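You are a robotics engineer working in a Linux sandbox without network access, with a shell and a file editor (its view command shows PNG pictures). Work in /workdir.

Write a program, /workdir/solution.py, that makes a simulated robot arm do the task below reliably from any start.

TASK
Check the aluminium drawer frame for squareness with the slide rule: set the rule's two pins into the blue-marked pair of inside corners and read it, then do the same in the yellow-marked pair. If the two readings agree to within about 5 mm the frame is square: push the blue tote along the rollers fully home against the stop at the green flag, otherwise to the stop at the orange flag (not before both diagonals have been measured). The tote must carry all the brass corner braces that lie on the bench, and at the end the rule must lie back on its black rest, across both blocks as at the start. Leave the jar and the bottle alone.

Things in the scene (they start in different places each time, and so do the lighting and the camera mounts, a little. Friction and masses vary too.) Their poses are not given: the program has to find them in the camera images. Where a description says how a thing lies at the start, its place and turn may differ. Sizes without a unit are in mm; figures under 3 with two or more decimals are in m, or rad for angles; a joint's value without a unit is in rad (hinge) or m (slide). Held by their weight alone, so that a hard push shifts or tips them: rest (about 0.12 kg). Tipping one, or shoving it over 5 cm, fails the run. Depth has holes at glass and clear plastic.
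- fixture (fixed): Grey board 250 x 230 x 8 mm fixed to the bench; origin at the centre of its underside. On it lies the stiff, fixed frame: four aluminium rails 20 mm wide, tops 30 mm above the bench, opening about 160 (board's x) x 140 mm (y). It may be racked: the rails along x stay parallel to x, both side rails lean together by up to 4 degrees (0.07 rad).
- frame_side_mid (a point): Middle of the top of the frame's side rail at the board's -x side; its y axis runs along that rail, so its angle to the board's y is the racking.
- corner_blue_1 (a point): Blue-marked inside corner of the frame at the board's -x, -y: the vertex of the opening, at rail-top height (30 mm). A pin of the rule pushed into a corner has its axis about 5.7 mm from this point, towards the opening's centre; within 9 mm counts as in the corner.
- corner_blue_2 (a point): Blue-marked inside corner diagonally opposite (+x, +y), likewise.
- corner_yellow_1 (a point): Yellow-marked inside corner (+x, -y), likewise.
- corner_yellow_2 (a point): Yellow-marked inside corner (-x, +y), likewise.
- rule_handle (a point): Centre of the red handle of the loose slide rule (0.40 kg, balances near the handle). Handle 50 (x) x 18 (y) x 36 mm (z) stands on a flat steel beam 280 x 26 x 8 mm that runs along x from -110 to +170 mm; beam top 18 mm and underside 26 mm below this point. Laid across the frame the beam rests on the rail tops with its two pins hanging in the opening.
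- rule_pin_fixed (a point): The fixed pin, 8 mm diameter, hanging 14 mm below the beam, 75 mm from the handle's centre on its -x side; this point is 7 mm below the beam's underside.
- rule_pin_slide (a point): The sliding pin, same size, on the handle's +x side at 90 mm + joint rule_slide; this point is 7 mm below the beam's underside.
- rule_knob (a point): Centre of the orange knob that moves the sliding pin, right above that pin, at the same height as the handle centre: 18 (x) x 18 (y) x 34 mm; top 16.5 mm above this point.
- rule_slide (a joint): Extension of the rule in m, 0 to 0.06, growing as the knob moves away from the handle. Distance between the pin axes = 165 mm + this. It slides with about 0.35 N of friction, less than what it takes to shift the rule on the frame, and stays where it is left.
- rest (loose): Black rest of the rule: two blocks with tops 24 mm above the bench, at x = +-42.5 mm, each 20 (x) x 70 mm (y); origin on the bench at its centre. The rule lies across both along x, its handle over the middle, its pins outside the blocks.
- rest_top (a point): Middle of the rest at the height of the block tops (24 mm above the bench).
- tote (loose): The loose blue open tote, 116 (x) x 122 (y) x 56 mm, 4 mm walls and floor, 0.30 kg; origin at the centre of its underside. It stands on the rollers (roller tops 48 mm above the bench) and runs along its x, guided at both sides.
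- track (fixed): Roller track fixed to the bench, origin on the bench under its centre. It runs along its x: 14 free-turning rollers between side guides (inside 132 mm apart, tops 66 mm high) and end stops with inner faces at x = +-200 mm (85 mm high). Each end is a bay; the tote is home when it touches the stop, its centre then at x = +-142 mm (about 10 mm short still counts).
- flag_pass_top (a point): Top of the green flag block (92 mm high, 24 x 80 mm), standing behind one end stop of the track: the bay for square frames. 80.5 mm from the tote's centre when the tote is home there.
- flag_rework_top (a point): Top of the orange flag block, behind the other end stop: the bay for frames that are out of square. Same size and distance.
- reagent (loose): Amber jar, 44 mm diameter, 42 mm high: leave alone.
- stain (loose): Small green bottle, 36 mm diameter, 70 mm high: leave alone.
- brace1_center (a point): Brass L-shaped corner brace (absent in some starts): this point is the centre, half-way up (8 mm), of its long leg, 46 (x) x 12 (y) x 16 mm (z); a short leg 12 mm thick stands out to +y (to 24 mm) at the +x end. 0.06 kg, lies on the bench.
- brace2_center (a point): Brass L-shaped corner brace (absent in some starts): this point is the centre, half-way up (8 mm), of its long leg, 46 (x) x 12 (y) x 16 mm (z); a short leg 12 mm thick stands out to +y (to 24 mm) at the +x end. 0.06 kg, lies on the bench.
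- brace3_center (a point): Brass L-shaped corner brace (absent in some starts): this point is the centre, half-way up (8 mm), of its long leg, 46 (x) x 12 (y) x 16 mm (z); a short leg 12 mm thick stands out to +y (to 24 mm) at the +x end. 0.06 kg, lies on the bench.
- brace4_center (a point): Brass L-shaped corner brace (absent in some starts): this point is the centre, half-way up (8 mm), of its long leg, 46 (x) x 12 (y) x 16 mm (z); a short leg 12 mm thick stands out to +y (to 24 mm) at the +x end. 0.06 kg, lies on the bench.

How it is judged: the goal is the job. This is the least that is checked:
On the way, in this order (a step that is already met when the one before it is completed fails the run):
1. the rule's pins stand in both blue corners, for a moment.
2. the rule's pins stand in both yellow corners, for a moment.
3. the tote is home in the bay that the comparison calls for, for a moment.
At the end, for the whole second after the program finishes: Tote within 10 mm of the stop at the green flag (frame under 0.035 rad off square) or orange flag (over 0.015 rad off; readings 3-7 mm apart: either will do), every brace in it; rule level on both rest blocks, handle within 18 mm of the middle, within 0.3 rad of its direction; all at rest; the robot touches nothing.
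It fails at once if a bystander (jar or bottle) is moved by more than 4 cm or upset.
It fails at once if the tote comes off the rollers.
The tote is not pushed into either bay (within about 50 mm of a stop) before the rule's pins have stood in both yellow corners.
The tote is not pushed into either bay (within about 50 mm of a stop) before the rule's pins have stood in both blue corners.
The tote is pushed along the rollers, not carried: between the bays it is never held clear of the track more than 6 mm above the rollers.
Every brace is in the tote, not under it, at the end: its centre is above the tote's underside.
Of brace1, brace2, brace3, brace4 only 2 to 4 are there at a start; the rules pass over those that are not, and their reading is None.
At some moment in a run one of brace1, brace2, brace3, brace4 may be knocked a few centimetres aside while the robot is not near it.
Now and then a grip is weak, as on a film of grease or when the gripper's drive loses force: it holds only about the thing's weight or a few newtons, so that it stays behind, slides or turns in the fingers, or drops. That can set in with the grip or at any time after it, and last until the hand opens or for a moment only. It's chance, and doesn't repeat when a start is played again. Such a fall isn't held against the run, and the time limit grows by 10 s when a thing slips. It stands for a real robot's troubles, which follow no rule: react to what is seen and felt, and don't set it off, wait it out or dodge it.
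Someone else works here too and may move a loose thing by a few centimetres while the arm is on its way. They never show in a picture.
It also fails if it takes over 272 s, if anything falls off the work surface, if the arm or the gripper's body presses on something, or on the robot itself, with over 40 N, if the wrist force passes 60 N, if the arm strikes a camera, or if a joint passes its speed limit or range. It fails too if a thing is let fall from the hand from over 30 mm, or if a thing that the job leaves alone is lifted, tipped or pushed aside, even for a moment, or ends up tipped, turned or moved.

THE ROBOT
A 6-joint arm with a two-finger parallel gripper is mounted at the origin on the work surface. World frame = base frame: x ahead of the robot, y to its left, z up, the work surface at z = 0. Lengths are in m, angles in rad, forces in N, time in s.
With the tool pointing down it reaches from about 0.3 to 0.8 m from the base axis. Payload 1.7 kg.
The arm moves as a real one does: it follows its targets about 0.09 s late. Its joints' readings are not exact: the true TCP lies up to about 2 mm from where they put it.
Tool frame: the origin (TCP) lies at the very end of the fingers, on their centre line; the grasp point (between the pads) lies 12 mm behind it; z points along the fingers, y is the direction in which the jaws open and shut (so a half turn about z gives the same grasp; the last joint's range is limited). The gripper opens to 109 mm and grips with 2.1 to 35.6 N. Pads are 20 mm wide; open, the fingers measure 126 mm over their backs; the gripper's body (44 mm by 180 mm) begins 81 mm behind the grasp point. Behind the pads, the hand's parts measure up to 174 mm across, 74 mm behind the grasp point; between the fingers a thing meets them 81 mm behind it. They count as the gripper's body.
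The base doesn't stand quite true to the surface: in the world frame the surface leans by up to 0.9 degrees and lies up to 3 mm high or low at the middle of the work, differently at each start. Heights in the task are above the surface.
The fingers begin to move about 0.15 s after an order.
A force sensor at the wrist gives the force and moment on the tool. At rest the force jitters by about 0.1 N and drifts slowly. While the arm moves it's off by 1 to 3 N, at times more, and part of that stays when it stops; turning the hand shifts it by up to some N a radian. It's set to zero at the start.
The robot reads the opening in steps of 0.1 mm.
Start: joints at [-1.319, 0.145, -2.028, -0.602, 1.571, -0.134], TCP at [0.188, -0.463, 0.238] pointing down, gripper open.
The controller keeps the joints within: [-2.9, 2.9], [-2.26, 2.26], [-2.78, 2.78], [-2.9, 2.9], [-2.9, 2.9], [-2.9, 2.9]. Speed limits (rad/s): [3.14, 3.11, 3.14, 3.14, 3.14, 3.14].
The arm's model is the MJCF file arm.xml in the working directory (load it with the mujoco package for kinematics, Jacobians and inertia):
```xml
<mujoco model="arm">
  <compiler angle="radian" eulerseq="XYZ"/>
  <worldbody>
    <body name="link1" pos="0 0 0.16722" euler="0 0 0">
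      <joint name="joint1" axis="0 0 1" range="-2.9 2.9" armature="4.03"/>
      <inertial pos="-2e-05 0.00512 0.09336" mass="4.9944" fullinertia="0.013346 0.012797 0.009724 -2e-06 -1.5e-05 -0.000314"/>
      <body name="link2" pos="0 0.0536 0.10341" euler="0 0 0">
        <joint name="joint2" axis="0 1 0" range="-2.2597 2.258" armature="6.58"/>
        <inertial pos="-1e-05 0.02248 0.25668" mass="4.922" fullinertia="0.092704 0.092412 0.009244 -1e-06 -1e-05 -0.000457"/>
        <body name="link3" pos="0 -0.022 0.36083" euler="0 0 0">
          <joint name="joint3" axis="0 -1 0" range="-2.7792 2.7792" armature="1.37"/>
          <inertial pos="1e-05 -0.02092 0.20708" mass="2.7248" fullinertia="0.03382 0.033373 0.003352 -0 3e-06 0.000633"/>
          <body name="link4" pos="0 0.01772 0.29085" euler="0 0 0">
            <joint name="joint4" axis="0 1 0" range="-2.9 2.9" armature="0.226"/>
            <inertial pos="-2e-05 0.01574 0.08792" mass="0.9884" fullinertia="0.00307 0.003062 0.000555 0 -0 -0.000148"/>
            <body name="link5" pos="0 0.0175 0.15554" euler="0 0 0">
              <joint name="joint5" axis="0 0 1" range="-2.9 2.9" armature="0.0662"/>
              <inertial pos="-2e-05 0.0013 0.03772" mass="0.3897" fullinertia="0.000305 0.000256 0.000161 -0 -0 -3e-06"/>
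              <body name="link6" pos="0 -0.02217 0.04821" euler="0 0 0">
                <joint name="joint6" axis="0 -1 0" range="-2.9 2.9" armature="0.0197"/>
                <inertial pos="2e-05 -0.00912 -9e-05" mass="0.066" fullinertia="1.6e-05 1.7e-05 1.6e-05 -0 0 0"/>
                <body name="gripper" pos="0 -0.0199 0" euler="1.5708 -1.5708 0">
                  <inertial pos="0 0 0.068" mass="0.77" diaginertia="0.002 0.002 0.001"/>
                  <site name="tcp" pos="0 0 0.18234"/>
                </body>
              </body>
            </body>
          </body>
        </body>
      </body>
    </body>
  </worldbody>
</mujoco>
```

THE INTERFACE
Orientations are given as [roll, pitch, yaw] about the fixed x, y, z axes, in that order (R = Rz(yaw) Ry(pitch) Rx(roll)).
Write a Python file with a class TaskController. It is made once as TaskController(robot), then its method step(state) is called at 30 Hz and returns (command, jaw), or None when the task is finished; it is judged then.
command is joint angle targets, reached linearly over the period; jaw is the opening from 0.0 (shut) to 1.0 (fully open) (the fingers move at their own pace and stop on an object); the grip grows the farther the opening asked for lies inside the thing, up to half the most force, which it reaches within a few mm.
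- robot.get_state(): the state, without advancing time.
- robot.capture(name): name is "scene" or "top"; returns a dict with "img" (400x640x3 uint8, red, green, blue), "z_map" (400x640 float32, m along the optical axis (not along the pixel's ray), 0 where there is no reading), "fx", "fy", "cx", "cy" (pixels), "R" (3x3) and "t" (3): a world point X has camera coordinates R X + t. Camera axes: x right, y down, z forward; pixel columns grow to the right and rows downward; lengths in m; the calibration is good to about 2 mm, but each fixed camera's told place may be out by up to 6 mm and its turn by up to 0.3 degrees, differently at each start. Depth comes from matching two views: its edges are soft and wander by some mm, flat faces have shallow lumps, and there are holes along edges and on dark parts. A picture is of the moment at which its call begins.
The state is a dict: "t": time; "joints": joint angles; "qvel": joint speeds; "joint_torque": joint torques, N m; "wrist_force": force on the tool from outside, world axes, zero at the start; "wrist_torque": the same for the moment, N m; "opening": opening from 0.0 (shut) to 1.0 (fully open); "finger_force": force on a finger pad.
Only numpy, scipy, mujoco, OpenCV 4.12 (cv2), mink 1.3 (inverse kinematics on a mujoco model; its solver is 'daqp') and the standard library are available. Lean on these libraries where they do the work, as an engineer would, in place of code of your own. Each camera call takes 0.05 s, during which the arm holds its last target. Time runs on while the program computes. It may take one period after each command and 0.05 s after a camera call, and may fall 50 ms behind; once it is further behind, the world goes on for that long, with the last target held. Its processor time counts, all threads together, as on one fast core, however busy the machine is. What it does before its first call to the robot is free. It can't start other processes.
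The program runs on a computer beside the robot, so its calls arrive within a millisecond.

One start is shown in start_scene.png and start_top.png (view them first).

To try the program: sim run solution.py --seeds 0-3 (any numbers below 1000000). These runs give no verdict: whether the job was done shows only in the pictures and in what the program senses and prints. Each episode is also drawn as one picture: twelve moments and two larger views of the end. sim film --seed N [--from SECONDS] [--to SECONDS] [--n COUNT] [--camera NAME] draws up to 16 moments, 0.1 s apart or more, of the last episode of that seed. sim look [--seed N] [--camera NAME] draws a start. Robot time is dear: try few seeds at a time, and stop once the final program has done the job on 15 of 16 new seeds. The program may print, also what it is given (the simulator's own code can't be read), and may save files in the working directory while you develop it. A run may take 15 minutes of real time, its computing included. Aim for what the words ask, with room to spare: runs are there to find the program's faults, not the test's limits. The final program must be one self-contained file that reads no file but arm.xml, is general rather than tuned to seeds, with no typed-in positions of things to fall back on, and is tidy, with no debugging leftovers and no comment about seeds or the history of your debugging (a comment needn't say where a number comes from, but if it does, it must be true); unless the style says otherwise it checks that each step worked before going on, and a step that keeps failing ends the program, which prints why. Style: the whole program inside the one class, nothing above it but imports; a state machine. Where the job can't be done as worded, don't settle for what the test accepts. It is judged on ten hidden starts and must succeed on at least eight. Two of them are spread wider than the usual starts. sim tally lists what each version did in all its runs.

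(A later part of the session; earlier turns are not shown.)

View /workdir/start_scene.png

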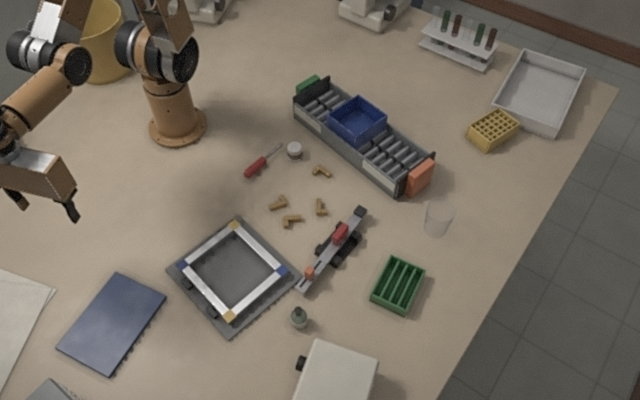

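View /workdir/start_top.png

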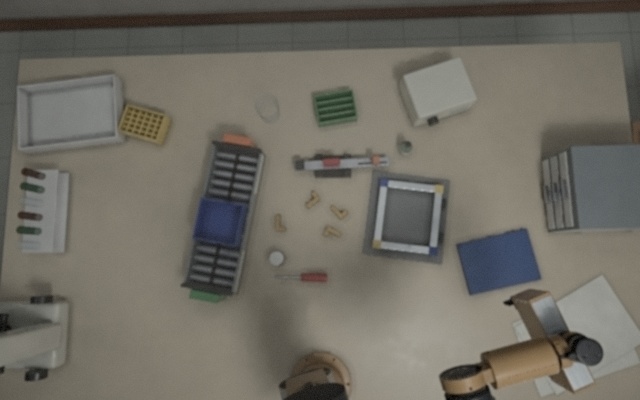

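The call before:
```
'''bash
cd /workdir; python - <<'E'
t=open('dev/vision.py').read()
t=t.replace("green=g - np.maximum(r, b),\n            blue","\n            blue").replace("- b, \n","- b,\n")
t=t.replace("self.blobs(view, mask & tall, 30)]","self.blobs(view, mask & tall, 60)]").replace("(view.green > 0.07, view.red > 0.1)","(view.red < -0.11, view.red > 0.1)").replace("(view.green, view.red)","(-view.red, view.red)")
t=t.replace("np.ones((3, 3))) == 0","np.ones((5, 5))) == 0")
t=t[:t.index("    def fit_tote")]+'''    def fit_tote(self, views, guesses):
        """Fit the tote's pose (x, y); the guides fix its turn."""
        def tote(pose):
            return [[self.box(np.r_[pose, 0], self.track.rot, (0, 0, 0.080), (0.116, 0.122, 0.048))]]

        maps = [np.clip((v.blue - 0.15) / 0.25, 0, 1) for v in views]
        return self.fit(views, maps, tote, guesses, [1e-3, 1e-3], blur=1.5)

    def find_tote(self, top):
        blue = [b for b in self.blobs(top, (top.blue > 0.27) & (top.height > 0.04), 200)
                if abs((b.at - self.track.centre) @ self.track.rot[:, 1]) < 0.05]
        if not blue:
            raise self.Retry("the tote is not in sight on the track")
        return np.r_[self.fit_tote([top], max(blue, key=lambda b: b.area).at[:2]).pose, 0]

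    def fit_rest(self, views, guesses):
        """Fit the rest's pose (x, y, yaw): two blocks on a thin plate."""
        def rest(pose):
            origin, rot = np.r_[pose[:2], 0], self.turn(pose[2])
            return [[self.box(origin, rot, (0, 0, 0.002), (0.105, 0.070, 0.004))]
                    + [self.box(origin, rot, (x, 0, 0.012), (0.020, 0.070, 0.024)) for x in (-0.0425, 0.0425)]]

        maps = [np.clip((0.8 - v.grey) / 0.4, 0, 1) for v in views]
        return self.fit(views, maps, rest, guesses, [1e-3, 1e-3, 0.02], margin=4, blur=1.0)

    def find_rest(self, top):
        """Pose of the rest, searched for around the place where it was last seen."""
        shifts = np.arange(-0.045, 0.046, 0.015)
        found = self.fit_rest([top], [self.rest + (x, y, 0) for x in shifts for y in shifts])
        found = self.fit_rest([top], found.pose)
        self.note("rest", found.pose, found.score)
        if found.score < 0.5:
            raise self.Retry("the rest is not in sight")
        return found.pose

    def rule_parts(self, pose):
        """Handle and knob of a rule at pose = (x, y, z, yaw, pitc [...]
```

```text
seed 1: stopped at 272.01 s: out of time (272.01 s, 5.74 s of it while the program computed)
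  peaks (forces smoothed over 0.04 s; joint_speed as a share of its limit): {'wrist_N': 25.19, 'joint_speed': 0.84}; upsets: ['brace3 knocked at 40.0 s']
  printed:
         0.0 marks [[ 0.5434 -0.1343  0.03  ] [ 0.3911 -0.3241  0.03  ] [ 0.5682 -0.2922  0.03  ] [ 0.3667 -0.1665  0.03  ]] [[ 0.5518 -0.1457  0.03  ] [ 0.401  -0.334   0.03  ] [ 0.5766 -0.3022  0.03  ] [ 0.3768 -0.1773  0.03  ]]
         0.0 -> calibrate
         5.1 rail 0.0214 5.6737 2.8722
        10.3 rail 0.0247 6.2326 2.7696
        15.1 shift [-0.0005 -0.0028  0.0014]
        15.1 -> withdraw
        17.5 -> inspect
        17.5 brace [0.532  0.1302 0.     3.6289 0.    ] 0.9925 0.2511 0.0010 0.0112
        17.5 brace [0.5286 0.0268 0.     4.0855 0.    ] 0.8692 0.2632 0.0010 0.0143
        17.5 brace [0.4673 0.0515 0.     2.5766 0.    ] 0.7298 0.2556 0.0010 0.0142
        17.5 brace [0.44   0.1258 0.     4.8169 0.    ] 0.7677 0.2568 0.0010 0.0120
        17.5 rule raw [ 0.6478 -0.0259  0.0464 -1.593  -0.0001  0.      0.0393] 0.9871
        17.5 rule [ 0.6477 -0.0259  0.05   -1.6015  0.      0.      0.0386] tote [-0.0222  0.0002  0.    ]
        18.3 -> load_brace
        18.3 grasp [0.5303 0.0304 0.004 ] 4.0664 0.0120 0.0340 0.0120
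        18.3 spot 0.5118 [-0.024  0.028  0.   ] 0.5103
        19.8 confirm brace 0.1483 [-0.0001  0.0001  0.      0.0017  0.    ] 1.0000 1.0079 0.9852
        20.8 confirm brace 0.0267 [ 0.0012 -0.0002  0.     -0.0476  0.    ] 0.4702 0.8969 0.9783
        22.6 gripped 0.0119 17.7991
        25.0 tote shift [-0.0009  0.0004] 0.9702 0.9312
        26.6 release 0.0590 0.0119
        27.0 -> withdraw
        29.4 -> inspect
        29.5 brace [0.532  0.1303 0.     3.6306 0.    ] 0.9922 0.2516 0.0010 0.0133
        29.5 brace [0.4672 0.0518 0.     2.5699 0.    ] 0.7886 0.2683 0.0009 0.0130
        29.5 brace [0.4401 0.1257 0.     4.8179 0.    ] 0.7671 0.2553 0.0010 0.0130
        29.5 rule raw [ 0.6479 -0.0259  0.0457 -1.5943 -0.0075  0.      0.0393] 0.9863
        29.5 rule [ 0.6472 -0.0259  0.05   -1.589   0.      0.      0.039 ] tote [-0.0218  0.0013  0.    ]
        30.2 -> load_brace
        30.2 grasp [0.47   0.0499 0.004 ] 2.5813 0.0120 0.0340 0.0120
        30.2 spot 0.0060 [ 0.024 -0.028  0.   ] -1.1462
        31.5 confirm brace 0.1498 [-0.      0.      0.      0.0004  0.    ] 1.0000 1.0166 0.9784
        32.5 confirm brace 0.0250 [ 0.0002 -0.      0.     -0.0059  0.    ] 0.5021 0.9834 0.9950
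        34.2 gripped 0.0118 17.7481
        36.4 tote shift [-0.      0.0037] 0.9350 0.6737
        37.9 release 0.0590 0.0118
        38.3 -> withdraw
        40.8 -> inspect
        40.8 brace [0.4963 0.1759 0.     3.1493 0.    ] 0.3755 0.2964 0.0008 0.0142
        40.8 brace [0.4395 0.1263 0.     4.8166 0.    ] 0.8876 0.2809 0.0010 0.0130
        40.8 rule raw [ 0.6479 -0.0259  0.0468 -1.5962  0.0088  0.      0.039 ] 0.9871
        40.8 rule [ 0.6476 -0.0261  0.05   -1.5993  0.      0.      0.0384] tote [-0.0217  0.0021  0.    ]
        41.3 -> load_brace
        41.3 grasp [0.4496 0.1103 0.004 ] 4.8036 0.0300 0.0520 0.0105
        41.3 spot 0.0012 [0.032 0.012 0.   ] 1.3439
        42.7 confirm brace 0.1503 [-0.      0.0002  0.      0.0007  0.    ] 1.0000 1.0128 0.9949
        43.8 confirm brace 0.0248 [0.0001 0.0003 0.     0.0068 0.    ] 0.7803 0.9542 0.9966
        45.4 gripped 0.0297 17.7992
        47.7 tote shift [0.0002 0.0012] 0.8136 0.7592
        49.0 release 0.0750 0.0297
        49.4 -> withdraw
        51.7 -> inspect
        51.7 brace [0.4965 0.1759 0.     3.1395 0.    ] 0.3920 0.3026 0.0008 0.0160
        51.7 rule raw [ 0.6479 -0.0261  0.0468 -1.595  -0.0001  0.      0.0392] 0.9876
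        51.7 rule [ 0.6476 -0.0261  0.05   -1.5986  0.      0.      0.0386] tote [-0.0216  0.0029  0.    ]
        52.1 -> shorten
        53.4 confirm rule 0.1497 [ 0.0002 -0.0003  0.     -0.0012  0.      0.     -0.0003] 0.9962 0.9318 0.9802
        54.2 confirm rule 0.0764 [ 0.0007 -0.0007  0.      0.0077  0.      0.      0.0008] 0.5065 0.6985 0.9753
        55.8 knob 0.0179 17.7940
        57.6 -> withdraw
        59.6 -> inspect
        59.7 brace [0.4967 0.176  0.     3.1263 0.    ] 0.3896 0.3030 0.0008 0.0134
        59.7 rule raw [ 0.6481 -0.0258  0.0466 -1.6017  0.0159  0.      0.0334] 0.9871
        59.7 rule [ 0.6477 -0.0259  0.05   -1.6089  0.      0.      0.0334] tote [-0.0215  0.0027  0.    ]
        60.1 -> shorten
        61.6 confirm rule 0.1482 [-0.      0.0001  0.      0.0014  0.      0.      0.0001] 0.9984 0.9560 0.9791
        62.5 confirm rule 0.0773 [ 0.0008 -0.0012  0.      0.0041  0.      0.     -0.0003] 0.5490 0.7964 0.9716
        64.0 knob 0.0179 17.7874
        65.8 -> withdraw
        67.8 -> inspect
        67.8 brace [0.4967 0.1762 0.     3.1197 0.    ] 0.3870 0.2964 0.0008 0.0141
        67.8 rule raw [ 0.6484 -0.0258  0.0468 -1.6069  0.0139  0.      0.0279] 0.9859
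        67.8 rule [ 0.6481 -0.0257  0.05   -1.6116  0.      0.      0.0284] tote [-0.0215  0.0029  0.    ]
        68.3 -> shorten
        69.7 confirm rule 0.1483 [-0.0001  0.0004  0.      0.0008  0.      0.      0.0004] 0.9955 0.9804 0.9777
        70.6 confirm rule 0.0772 [ 0.0006 -0.0002  0.      0.0074  0.      0.      0.0013] 0.5703 0.7888 0.9728
        72.1 knob 0.0179 17.7900
        73.9 -> withdraw
        75.9 -> inspect
        75.9 brace [0.4964 0.176  0.     3.1493 0.    ] 0.3908 0.3043 0.0008 0.0150
        75.9 rule raw [ 0.6486 -0.0258  0.0463 -1.611   0.0077  0.      0.0237] 0.9865
        75.9 rule [ 0.6483 -0.0259  0.05   -1.6193  0.      0.      0.0234] tote [-0.0215  0.0028  0.    ]
        76.3 -> shorten
        77.8 confirm rule 0.1483 [ 0.0002  0.0003  0.     -0.0028  0.      0.      0.0003] 0.9973 0.9321 0.9780
        78.6 confirm rule 0.0773 [ 0.0009 -0.0005  0.      0.0057  0.      0.      0.0007] 0.5110 0.7320 0.9724
        80.2 knob 0.0179 17.7843
        81.9 -> withdraw
        84.0 -> inspect
        84.0 brace [0.4967 0.176  0.     3.1341 0.    ] 0.3917 0.3038 0.0008 0.0146
        84.0 rule raw [ 0.6489 -0.0259  0.0466 -1.6133  0.0051  0.      0.018 ] 0.9852
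        84.0 rule [ 0.6488 -0.0258  0.05   -1.6235  0.      0.      0.0178] tote [-0.0215  0.0028  0.    ]
        84.4 -> shorten
        85.8 confirm rule 0.1483 [-0.0001  0.0002  0.      0.0031  0.      0.      0.0004] 0.9984 0.9237 0.9777
        86.7 confirm rule 0.0773 [ 0.0004 -0.0006  0.      0.0175  0.      0.      0.0007] 0.5731 0.7119 0.9703
        88.2 knob 0.0179 17.7838
        90.0 -> withdraw
        92.0 -> inspect
        92.0 brace [0.4967 0.176  0.     3.1278 0.    ] 0.3901 0.3013 0.0008 0.0161
        92.0 rule raw [ 0.6498 -0.0259  0.0465 -1.6194  0.0072  0.      0.0121] 0.9860
        92.0 rule [ 0.6493 -0.026   0.05   -1.6259  0.      0.      0.0119] tote [-0.0216  0.0029  0.    ]
        92.4 -> move_rule
        92.4 carry [0. 0. 0.] 0.0450 0.0000
        94.0 confirm rule 0.1484 [ 0.0001 -0.      0.      0.0011  0.      0.      0.0003] 1.0000 0.8748 0.9814
        94.8 confirm rule 0.0792 [-0.0003  0.0047  0.      0.0045  0.      0.      0.0053] 1.0000 0.8149 0.9788
        96.5 gripped 0.0179 17.7638 [-3.8071  8.2334  2.2251] [0.0803 0.074  0.0814]
        96.6 in hand [0.     0.     0.0068 0.     0.089  0.     0.    ] 0.9540 1.0000 0.0179 17.7637
        97.7 weight [ 0.0834 -0.0159 -5.7238] [0.0858 0.0136 0.1036]
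        97.7 in hand [0.     0.     0.0063 0.     0.0989 0.     0.    ] 0.9514 1.0000 0.0179 17.7639
       100.0 in hand [0.     0.     0.0024 0.     0.0471 0.     0.    ] 0.8182 1.0000 0.0179 17.7645
       102.0 set down 0.0003 [-0.9746  0.2841  4.4815]
       102.5 -> withdraw
       104.5 -> inspect
       104.5 brace [0.4963 0.176  0.     3.1378 0.    ] 0.3834 0.2977 0.0008 0.0158
       104.5 rule raw [ 0.4826 -0.221   0.0538 -2.2536  0.0193  0.      0.0127] 0.9777
       104.5 rule [ 0.4825 -0.2206  0.056  -2.2634  0.      0.      0.0126] tote [-0.0215  0.0027  0.    ]
       104.9 laid [[ 0.0087 -0.0002  0.026 ] [ 0.1863 -0.0012  0.026 ]]
       104.9 -> measure
       105.9 confirm rule 0.1487 [ 0.0001  0.0001  0.      0.0018  0.      0.     -0.0004] 1.0000 1.0019 0.9634
       106.7 confirm rule 0.0829 [ 0.0001  0.0001  0.      0.0132  0.      0.     -0.0005] 0.9634 0.8855 0.9688
       108.2 knob 0.0179 17.7913
       110.8 press [-3.8454 -4.0157 -2.3035] [ 0.6342  0.7731 -0.    ] 0.0001 [ 0. -0.  0.]
    [115.4 s] measure: the pin did not meet its corner
       115.4 -> withdraw
       117.1 -> inspect
       117.1 brace [0.4966 0.1761 0.     3.1454 0.    ] 0.3886 0.2991 0.0008 0.0172
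       117.1 rule raw [ 0.4807 -0.2254  0.0533 -2.2551  0.006   0.      0.0164] 0.9773
       117.1 rule [ 0.4808 -0.2248  0.056  -2.2679  0.      0.      0.016 ] tote [-0.0214  0.0028  0.    ]
       117.6 -> shorten
       118.6 confirm rule 0.1489 [ 0.0003  0.0001  0.     -0.0051  0.      0.      0.0001] 1.0000 1.0097 0.9638
       119.4 confirm rule 0.0828 [ 0.0004  0.0002  0.     -0.0057  0.      0.      0.0004] 0.9816 0.9158 0.9700
       120.9 knob 0.0180 17.7554
       122.2 -> withdraw
       123.9 -> inspect
       123.9 brace [0.4966 0.1761 0.     3.126  0.    ] 0.3884 0.2999 0.0008 0.0160
       123.9 rule raw [ 0.4825 -0.224   0.0531 -2.2506 -0.0032  0.      0.0075] 0.9797
       123.9 rule [ 0.4826 -0.2233  0.056  -2.2616  0.      0.      0.0076] tote [-0.0215  0.0027  0.    ]
       124.4 -> move_rule
       124.4 carry [0. 0. 0.] 0.0450 0.0000
       125.8 confirm rule 0.1483 [-0.003   0.0023  0.      0.0367  0.      0.     -0.0002] 1.0000 0.9809 0.9724
       126.7 confirm rule 0.0849 [0.0007 0.0028 0.     0.0055 0.     0.     0.0001] 0.0029 0.4140 0.8443
       128.3 gripped 0.0179 17.7604 [-0.4658  8.1083  2.3242] [ 0.0303 -0.0521  0.1457]
       128.5 in hand [ 0.      0.     -0.0046  0.      0.0207  0.      0.    ] 0.8798 1.0000 0.0179 17.7602
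       129.5 weight [-0.7782  0.0264 -6.4486] [ 0.0708 -0.0249  0.1025]
       129.5 in hand [0.     0.     0.0043 0.     0.0683 0.     0.    ] 0.7792 0.0017 0.0179 17.7581
       130.4 in hand [ 0.      0.     -0.002   0.      0.0014  0.      0.    ] 0.8051 0.0009 0.0179 17.7572
       132.5 set down -0.0000 [-0.9105  0.4887  5.0603]
       133.0 -> withdraw
       135.0 -> inspect
       135.1 brace [0.4967 0.176  0.     3.119  0.    ] 0.3884 0.2988 0.0008 0.0160
       135.1 rule raw [ 0.4818 -0.2217  0.0532 -2.2477  0.0077  0.      0.0082] 0.9790
       135.1 rule [ 0.482  -0.2215  0.056  -2.2668  0.      0.      0.0081] tote [-0.0215  0.0027  0.    ]
       135.5 laid [[ 0.0097  0.0002  0.026 ] [ 0.1828 -0.0013  0.026 ]]
       135.5 -> measure
       136.5 confirm rule 0.1484 [ 0.0001 -0.0002  0.     -0.0072  0.      0.     -0.0002] 1.0000 1.0152 0.9648
       137.3 confirm rule 0.0828 [-0.     -0.0002  0.      0.0064  0.      0.     -0.0002] 0.9773 0.9298 0.9690
       138.8 knob 0.0179 17.7903
       141.2 press [-3.5624 -3.8089 -2.3756] [ 0.6342  0.7731 -0.    ] 0.0001 [ 0. -0.  0.]
    [145.8 s] measure: the pin did not meet its corner
       145.8 -> withdraw
       147.5 -> inspect
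       147.5 brace [0.4962 0.1762 0.     3.1424 0.    ] 0.3880 0.2970 0.0008 0.0154
       147.5 rule raw [ 0.4811 -0.2255  0.0539 -2.2506  0.0059  0.      0.0153] 0.9779
       147.5 rule [ 0.4812 -0.2248  0.056  -2.2685  0.      0.      0.0152] tote [-0.0216  0.0028  0.    ]
       148.0 -> shorten
       149.0 confirm rule 0.1489 [ 0.0002  0.0002  0.     -0.0054  0.      0.      0.    ] 1.0000 1.0253 0.9654
       149.8 confirm rule 0.0828 [0.0001 0.0006 0.     0.0089 0.     0.     0.0003] 0.9775 0.8969 0.9695
       151.3 knob 0.0180 17.7538
       152.7 -> withdraw
       154.3 -> inspect
       154.3 brace [0.497  0.1764 0.     3.1082 0.    ] 0.3878 0.3014 0.0008 0.0166
       154.3 rule raw [ 0.4828 -0.2242  0.0534 -2.2531  0.0057  0.      0.0073] 0.9798
       154.3 rule [ 0.4827 -0.2238  0.056  -2.2639  0.      0.      0.0072] tote [-0.0214  0.0028  0.    ]
       154.8 -> move_rule
       154.8 carry [0. 0. 0.] 0.0450 0.0000
       156.3 confirm rule 0.1483 [-0.0029  0.0022  0.      0.0388  0.      0.     -0.0005] 1.0000 0.9894 0.9696
       157.1 confirm rule 0.0850 [-0.0076 -0.0071  0.      0.0455  0.      0.     -0.009 ] 0.0302 0.0454 0.8577
       158.8 gripped 0.0180 17.7432 [-0.0341  8.0137  1.3281] [ 0.0124 -0.1115  0.1222]
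       158.9 in hand [ 0.      0.     -0.0068  0.     -0.0036  0.      0.    ] 0.8851 0.0016 0.0180 17.7429
       159.9 weight [-0.5623  0.0039 -4.9158] [ 0.0603 -0.0324  0.1178]
       159.9 in hand [0.     0.     0.0026 0.     0.0667 0.     0.    ] 0.7890 0.0018 0.0180 17.7409
       161.9 set down -0.0001 [-1.4437  0.5968  4.3887]
    [162.4 s] move_rule: the rule slipped in the fingers
       162.4 -> withdraw
       164.4 -> inspect
       164.5 brace [0.4963 0.1762 0.     3.1345 0.    ] 0.3900 0.2993 0.0008 0.0156
       164.5 rule raw [ 0.4809 -0.2254  0.0531 -2.257   0.0031  0.      0.0077] 0.9783
       164.5 rule [ 0.4811 -0.2248  0.056  -2.2729  0.      0.      0.0079] tote [-0.0216  0.0027  0.    ]
       164.8 -> move_rule
       164.8 carry [0. 0. 0.] 0.0450 0.0000
       166.0 confirm rule 0.1494 [-0.0026  0.002   0.      0.0341  0.      0.     -0.0003] 1.0000 0.9688 0.9686
       166.9 confirm rule 0.0836 [ 0.0149 -0.0143  0.     -0.2014  0.      0.     -0.0006] 0.1739 0.1186 0.8962
       168.5 gripped 0.0180 17.6958 [-0.6996  8.0728  2.4955] [ 0.0531 -0.0406  0.1327]
       168.7 in hand [ 0.      0.     -0.0093  0.     -0.0166  0.      0.    ] 0.8675 0.0027 0.0179 17.7788
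       169.7 weight [ 0.2426  0.1368 -6.0945] [ 0.0607 -0.0182  0.1218]
       169.7 in hand [ 0.      0.     -0.0004  0.      0.013   0.      0.    ] 0.7882 0.0022 0.0179 17.7999
       170.3 in hand [ 0.      0.     -0.0011  0.      0.0173  0.      0.    ] 0.8234 0.0008 0.0179 17.8004
       172.3 set down 0.0000 [-0.5548  0.3824  4.4804]
       172.9 -> withdraw
       174.9 -> inspect
       174.9 brace [0.4963 0.1761 0.     3.1393 0.    ] 0.3884 0.2995 0.0008 0.0161
       174.9 rule raw [ 0.4816 -0.2219  0.0532 -2.2598  0.0154  0.      0.0078] 0.9785
       174.9 rule [ 0.4815 -0.2218  0.056  -2.275   0.      0.      0.0071] tote [-0.0215  0.0029  0.    ]
       175.3 laid [[ 0.0103  0.0006  0.026 ] [ 0.1823 -0.0023  0.026 ]]
       175.3 -> measure
       176.3 confirm rule 0.1484 [-0.0002 -0.      0.     -0.0013  0.      0.     -0.0004] 1.0000 1.0284 0.9648
       177.2 confirm rule 0.0829 [-0.0002 -0.      0.      0.0054  0.      0.     -0.0003] 0.9744 0.9415 0.9682
       178.7 knob 0.0179 17.7942
       181.1 press [-4.2165 -3.9179 -2.1447] [ 0.6342  0.7731 -0.    ] 0.0000 [0. 0. 0.]
    [185.7 s] measure: the pin did not meet its corner
       185.7 -> withdraw
       187.3 -> inspect
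       187.4 brace [0.4965 0.1759 0.     3.1386 0.    ] 0.3814 0.2987 0.0008 0.0159
       187.4 rule raw [ 0.4812 -0.225   0.0536 -2.2567  0.0056  0.      0.0155] 0.9784
       187.4 rule [ 0.4812 -0.2246  0.056  -2.2733  0.      0.      0.0149] tote [-0.0215  0.0028  0.    ]
       188.0 -> move_rule
       188.0 carry [0. 0. 0.] 0.0450 0.0000
       189.5 confirm rule 0.1486 [-0.0027  0.0024  0.      0.0274  0.      0.      0.0003] 1.0000 1.0135 0.9709
       190.3 confirm rule 0.0849 [0.0107 0.0146 0.     0.0654 0.     0.     0.012 ] 0.1869 0.0204 0.5698
       192.0 gripped 0.0180 17.6473 [-0.3417  8.0645  1.6875] [ 0.0606 -0.0917  0.1079]
       192.1 in hand [ 0.      0.     -0.0052  0.      0.022   0.      0.    ] 0.8570 0.0027 0.0180 17.6473
       193.2 weight [ 0.0582  0.5695 -5.1311] [ 0.0666 -0.0324  0.1113]
       193.2 in hand [0.     0.     0.0021 0.     0.0097 0.     0.    ] 0.7982 0.0023 0.0180 17.6464
       193.8 in hand [0.     0.     0.004  0.     0.0687 0.     0.    ] 0.7993 0.0010 0.0180 17.6458
       195.8 set down -0.0001 [-0.2858  0.415   4.5322]
       196.3 -> withdraw
       198.3 -> inspect
       198.3 brace [0.4964 0.1762 0.     3.1447 0.    ] 0.3885 0.2978 0.0008 0.0160
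       198.3 rule raw [ 0.4811 -0.2215  0.0522 -2.2335 -0.0142  0.      0.0153] 0.9774
       198.3 rule [ 0.4818 -0.2211  0.056  -2.2598  0.      0.      0.0151] tote [-0.0215  0.0027  0.    ]
       198.7 laid [[ 0.0095 -0.0007  0.026 ] [ 0.1897 -0.001   0.026 ]]
       198.7 -> measure
       199.7 confirm rule 0.1484 [ 0.     -0.0001  0.     -0.0073  0.      0.     -0.0002] 1.0000 1.0143 0.9681
       200.5 confirm rule 0.0828 [ 0.0001 -0.0002  0.      0.0036  0.      0.     -0.0002] 0.9788 0.8883 0.9694
       202.0 knob 0.0180 17.7636
       204.8 press [-3.9562 -4.3853 -1.7345] [ 0.6342  0.7731 -0.    ] 0.0000 [ 0. -0.  0.]
    [209.4 s] measure: the pin did not meet its corner
       209.4 -> withdraw
       211.1 -> inspect
       211.1 brace [0.4966 0.1759 0.     3.1356 0.    ] 0.3890 0.3001 0.0008 0.0148
       211.1 rule raw [ 0.4808 -0.2254  0.0533 -2.2479  0.0068  0.      0.0165] 0.9782
       211.1 rule [ 0.4808 -0.2248  0.056  -2.2576  0.      0.      0.0163] tote [-0.0214  0.0028  0.    ]
       211.5 -> shorten
       212.5 confirm rule 0.1488 [ 0.0001  0.0001  0.     -0.0053  0.      0.     -0.    ] 1.0000 1.0377 0.9658
       213.3 confirm rule 0.0828 [ 0.0003  0.0001  0.     -0.0053  0.      0.      0.0002] 0.9764 0.9608 0.9708
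       214.9 knob 0.0179 17.7737
       216.3 -> withdraw
       217.9 -> inspect
       218.0 brace [0.4968 0.1762 0.     3.118  0.    ] 0.3894 0.2995 0.0008 0.0146
       218.0 rule raw [ 0.4829 -0.224   0.0538 -2.2435  0.0134  0.      0.0076] 0.9794
       218.0 rule [ 0.4828 -0.2234  0.056  -2.2581  0.      0.      0.0074] tote [-0.0216  0.0028  0.    ]
       218.4 -> move_rule
       218.4 carry [0. 0. 0.] 0.0450 0.0000
       219.9 confirm rule 0.1483 [-0.0029  0.0025  0.      0.0337  0.      0.     -0.    ] 1.0000 0.9883 0.9693
       220.7 confirm rule 0.0849 [-0.0019 -0.0021  0.      0.0082  0.      0.     -0.0031] 0.0025 0.2557 0.8910
       222.4 gripped 0.0180 17.7369 [0.0516 8.2081 1.7966] [-0.0037 -0.1237  0.1273]
       222.5 in hand [ 0.      0.     -0.0053  0.      0.0107  0.      0.    ] 0.8908 0.0010 0.0180 17.7372
       223.6 weight [-0.422   0.1258 -5.7976] [ 0.0573 -0.0317  0.1245]
       223.6 in hand [0.     0.     0.0013 0.     0.0894 0.     0.    ] 0.7762 0.0012 0.0180 17.7336
       225.5 set down -0.0000 [-1.5024  0.4508  5.1661]
    [226.1 s] move_rule: the rule slipped in the fingers
       226.1 -> withdraw
       228.1 -> inspect
       228.1 brace [0.4965 0.176  0.     3.1402 0.    ] 0.3884 0.3015 0.0008 0.0166
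       228.1 rule raw [ 0.481  -0.2251  0.0531 -2.2483  0.0063  0.      0.0081] 0.9785
       228.1 rule [ 0.4812 -0.2245  0.056  -2.265   0.      0.      0.0081] tote [-0.0215  0.0028  0.    ]
       228.6 -> move_rule
       228.6 carry [0. 0. 0.] 0.0450 0.0000
       229.8 confirm rule 0.1494 [-0.0029  0.0022  0.      0.0332  0.      0.     -0.0003] 1.0000 0.9779 0.9720
       230.6 confirm rule 0.0835 [-0.0015 -0.0077  0.     -0.049   0.      0.     -0.0051] 0.0173 0.0564 0.8467
       232.3 gripped 0.0180 17.7122 [-0.3972  8.2256  2.3368] [ 0.065  -0.0311  0.125 ]
       232.4 in hand [ 0.      0.     -0.007   0.      0.0006  0.      0.    ] 0.8767 0.0012 0.0180 17.7122
       233.5 weight [-0.2494 -0.2989 -6.4506] [ 0.0449 -0.0023  0.1075]
       233.5 in hand [0.    0.    0.004 0.    0.04  0.    0.   ] 0.7787 0.0020 0.0180 17.7066
       234.1 in hand [ 0.      0.     -0.0016  0.      0.0139  0.      0.    ] 0.8123 0.0008 0.0180 17.7059
       236.1 set down -0.0000 [-0.8322  0.3334  4.831 ]
       236.6 -> withdraw
       238.6 -> inspect
       238.7 brace [0.4967 0.176  0.     3.144  0.    ] 0.3896 0.3023 0.0008 0.0159
       238.7 rule raw [ 0.4818 -0.2221  0.054  -2.2501  0.0076  0.      0.0082] 0.9775
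       238.7 rule [ 0.4816 -0.2217  0.056  -2.2604  0.      0.      0.0082] tote [-0.0215  0.0028  0.    ]
       239.1 laid [[ 0.0101 -0.0005  0.026 ] [ 0.1833 -0.0009  0.026 ]]
       239.1 -> measure
       240.1 confirm rule 0.1484 [-0.0001 -0.      0.     -0.0025  0.      0.     -0.0003] 1.0000 0.9909 0.9645
       240.9 confirm rule 0.0829 [-0.0001  0.      0.      0.0037  0.      0.     -0.0002] 0.9775 0.9086 0.9684
       242.4 knob 0.0179 17.7797
       244.9 press [-4.0559 -5.1096 -2.2034] [ 0.6342  0.7731 -0.    ] 0.0001 [ 0.  0. -0.]
    [249.5 s] measure: the pin did not meet its corner
       249.5 -> withdraw
       251.1 -> inspect
       251.2 brace [0.4967 0.1763 0.     3.1206 0.    ] 0.3827 0.2967 0.0008 0.0163
       251.2 rule raw [ 0.481  -0.225   0.0536 -2.2471  0.0142  0.      0.0151] 0.9788
       251.2 rule [ 0.4813 -0.2245  0.056  -2.2621  0.      0.      0.0147] tote [-0.0216  0.0028  0.    ]
       251.6 -> move_rule
       251.6 carry [0. 0. 0.] 0.0450 0.0000
       253.1 confirm rule 0.1485 [-0.003   0.0021  0.      0.0338  0.      0.     -0.0001] 1.0000 1.0050 0.9712
       253.9 confirm rule 0.0849 [-0.0143  0.0081  0.      0.185   0.      0.     -0.0045] 0.0018 0.6602 0.7637
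       255.6 gripped 0.0180 17.7059 [-0.2734  8.4144  2.1502] [ 0.0453 -0.1196  0.1275]
       255.7 in hand [ 0.      0.     -0.0036  0.      0.0315  0.      0.    ] 0.8659 0.0012 0.0180 17.7062
       256.8 weight [-0.16   -0.0952 -5.788 ] [ 0.0677 -0.0329  0.1242]
       256.8 in hand [0.     0.     0.0005 0.     0.0065 0.     0.    ] 0.7740 0.0018 0.0180 17.7024
       257.4 in hand [0.     0.     0.0019 0.     0.0207 0.     0.    ] 0.7910 0.0008 0.0180 17.7020
       259.4 set down -0.0001 [-0.8729  0.7714  4.4922]
       259.9 -> withdraw
       261.9 -> inspect
       262.0 brace [0.4964 0.1761 0.     3.1363 0.    ] 0.3889 0.3008 0.0008 0.0152
       262.0 rule raw [ 0.4813 -0.222   0.0532 -2.2444 -0.0084  0.      0.0151] 0.9792
       262.0 rule [ 0.4814 -0.2217  0.056  -2.2572  0.      0.      0.0145] tote [-0.0215  0.0028  0.    ]
       262.4 laid [[ 0.0102 -0.0009  0.026 ] [ 0.1898 -0.0007  0.026 ]]
       262.4 -> measure
       263.4 confirm rule 0.1484 [ 0.0002  0.      0.     -0.001   0.      0.     -0.0001] 1.0000 0.9909 0.9654
       264.2 confirm rule 0.0829 [-0.0001  0.0001  0.      0.0068  0.      0.     -0.    ] 0.9761 0.8823 0.9702
       265.7 knob 0.0179 17.7788
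       268.5 press [-3.9642 -4.5781 -1.9537] [ 0.6342  0.7731 -0.    ] 0.0000 [ 0.  0. -0.]
seed 1 drawn, picture: /workdir/pics/film_27_1.png
1 run

real	11m58.754s
user	0m0.044s
sys	0m0.020s
```

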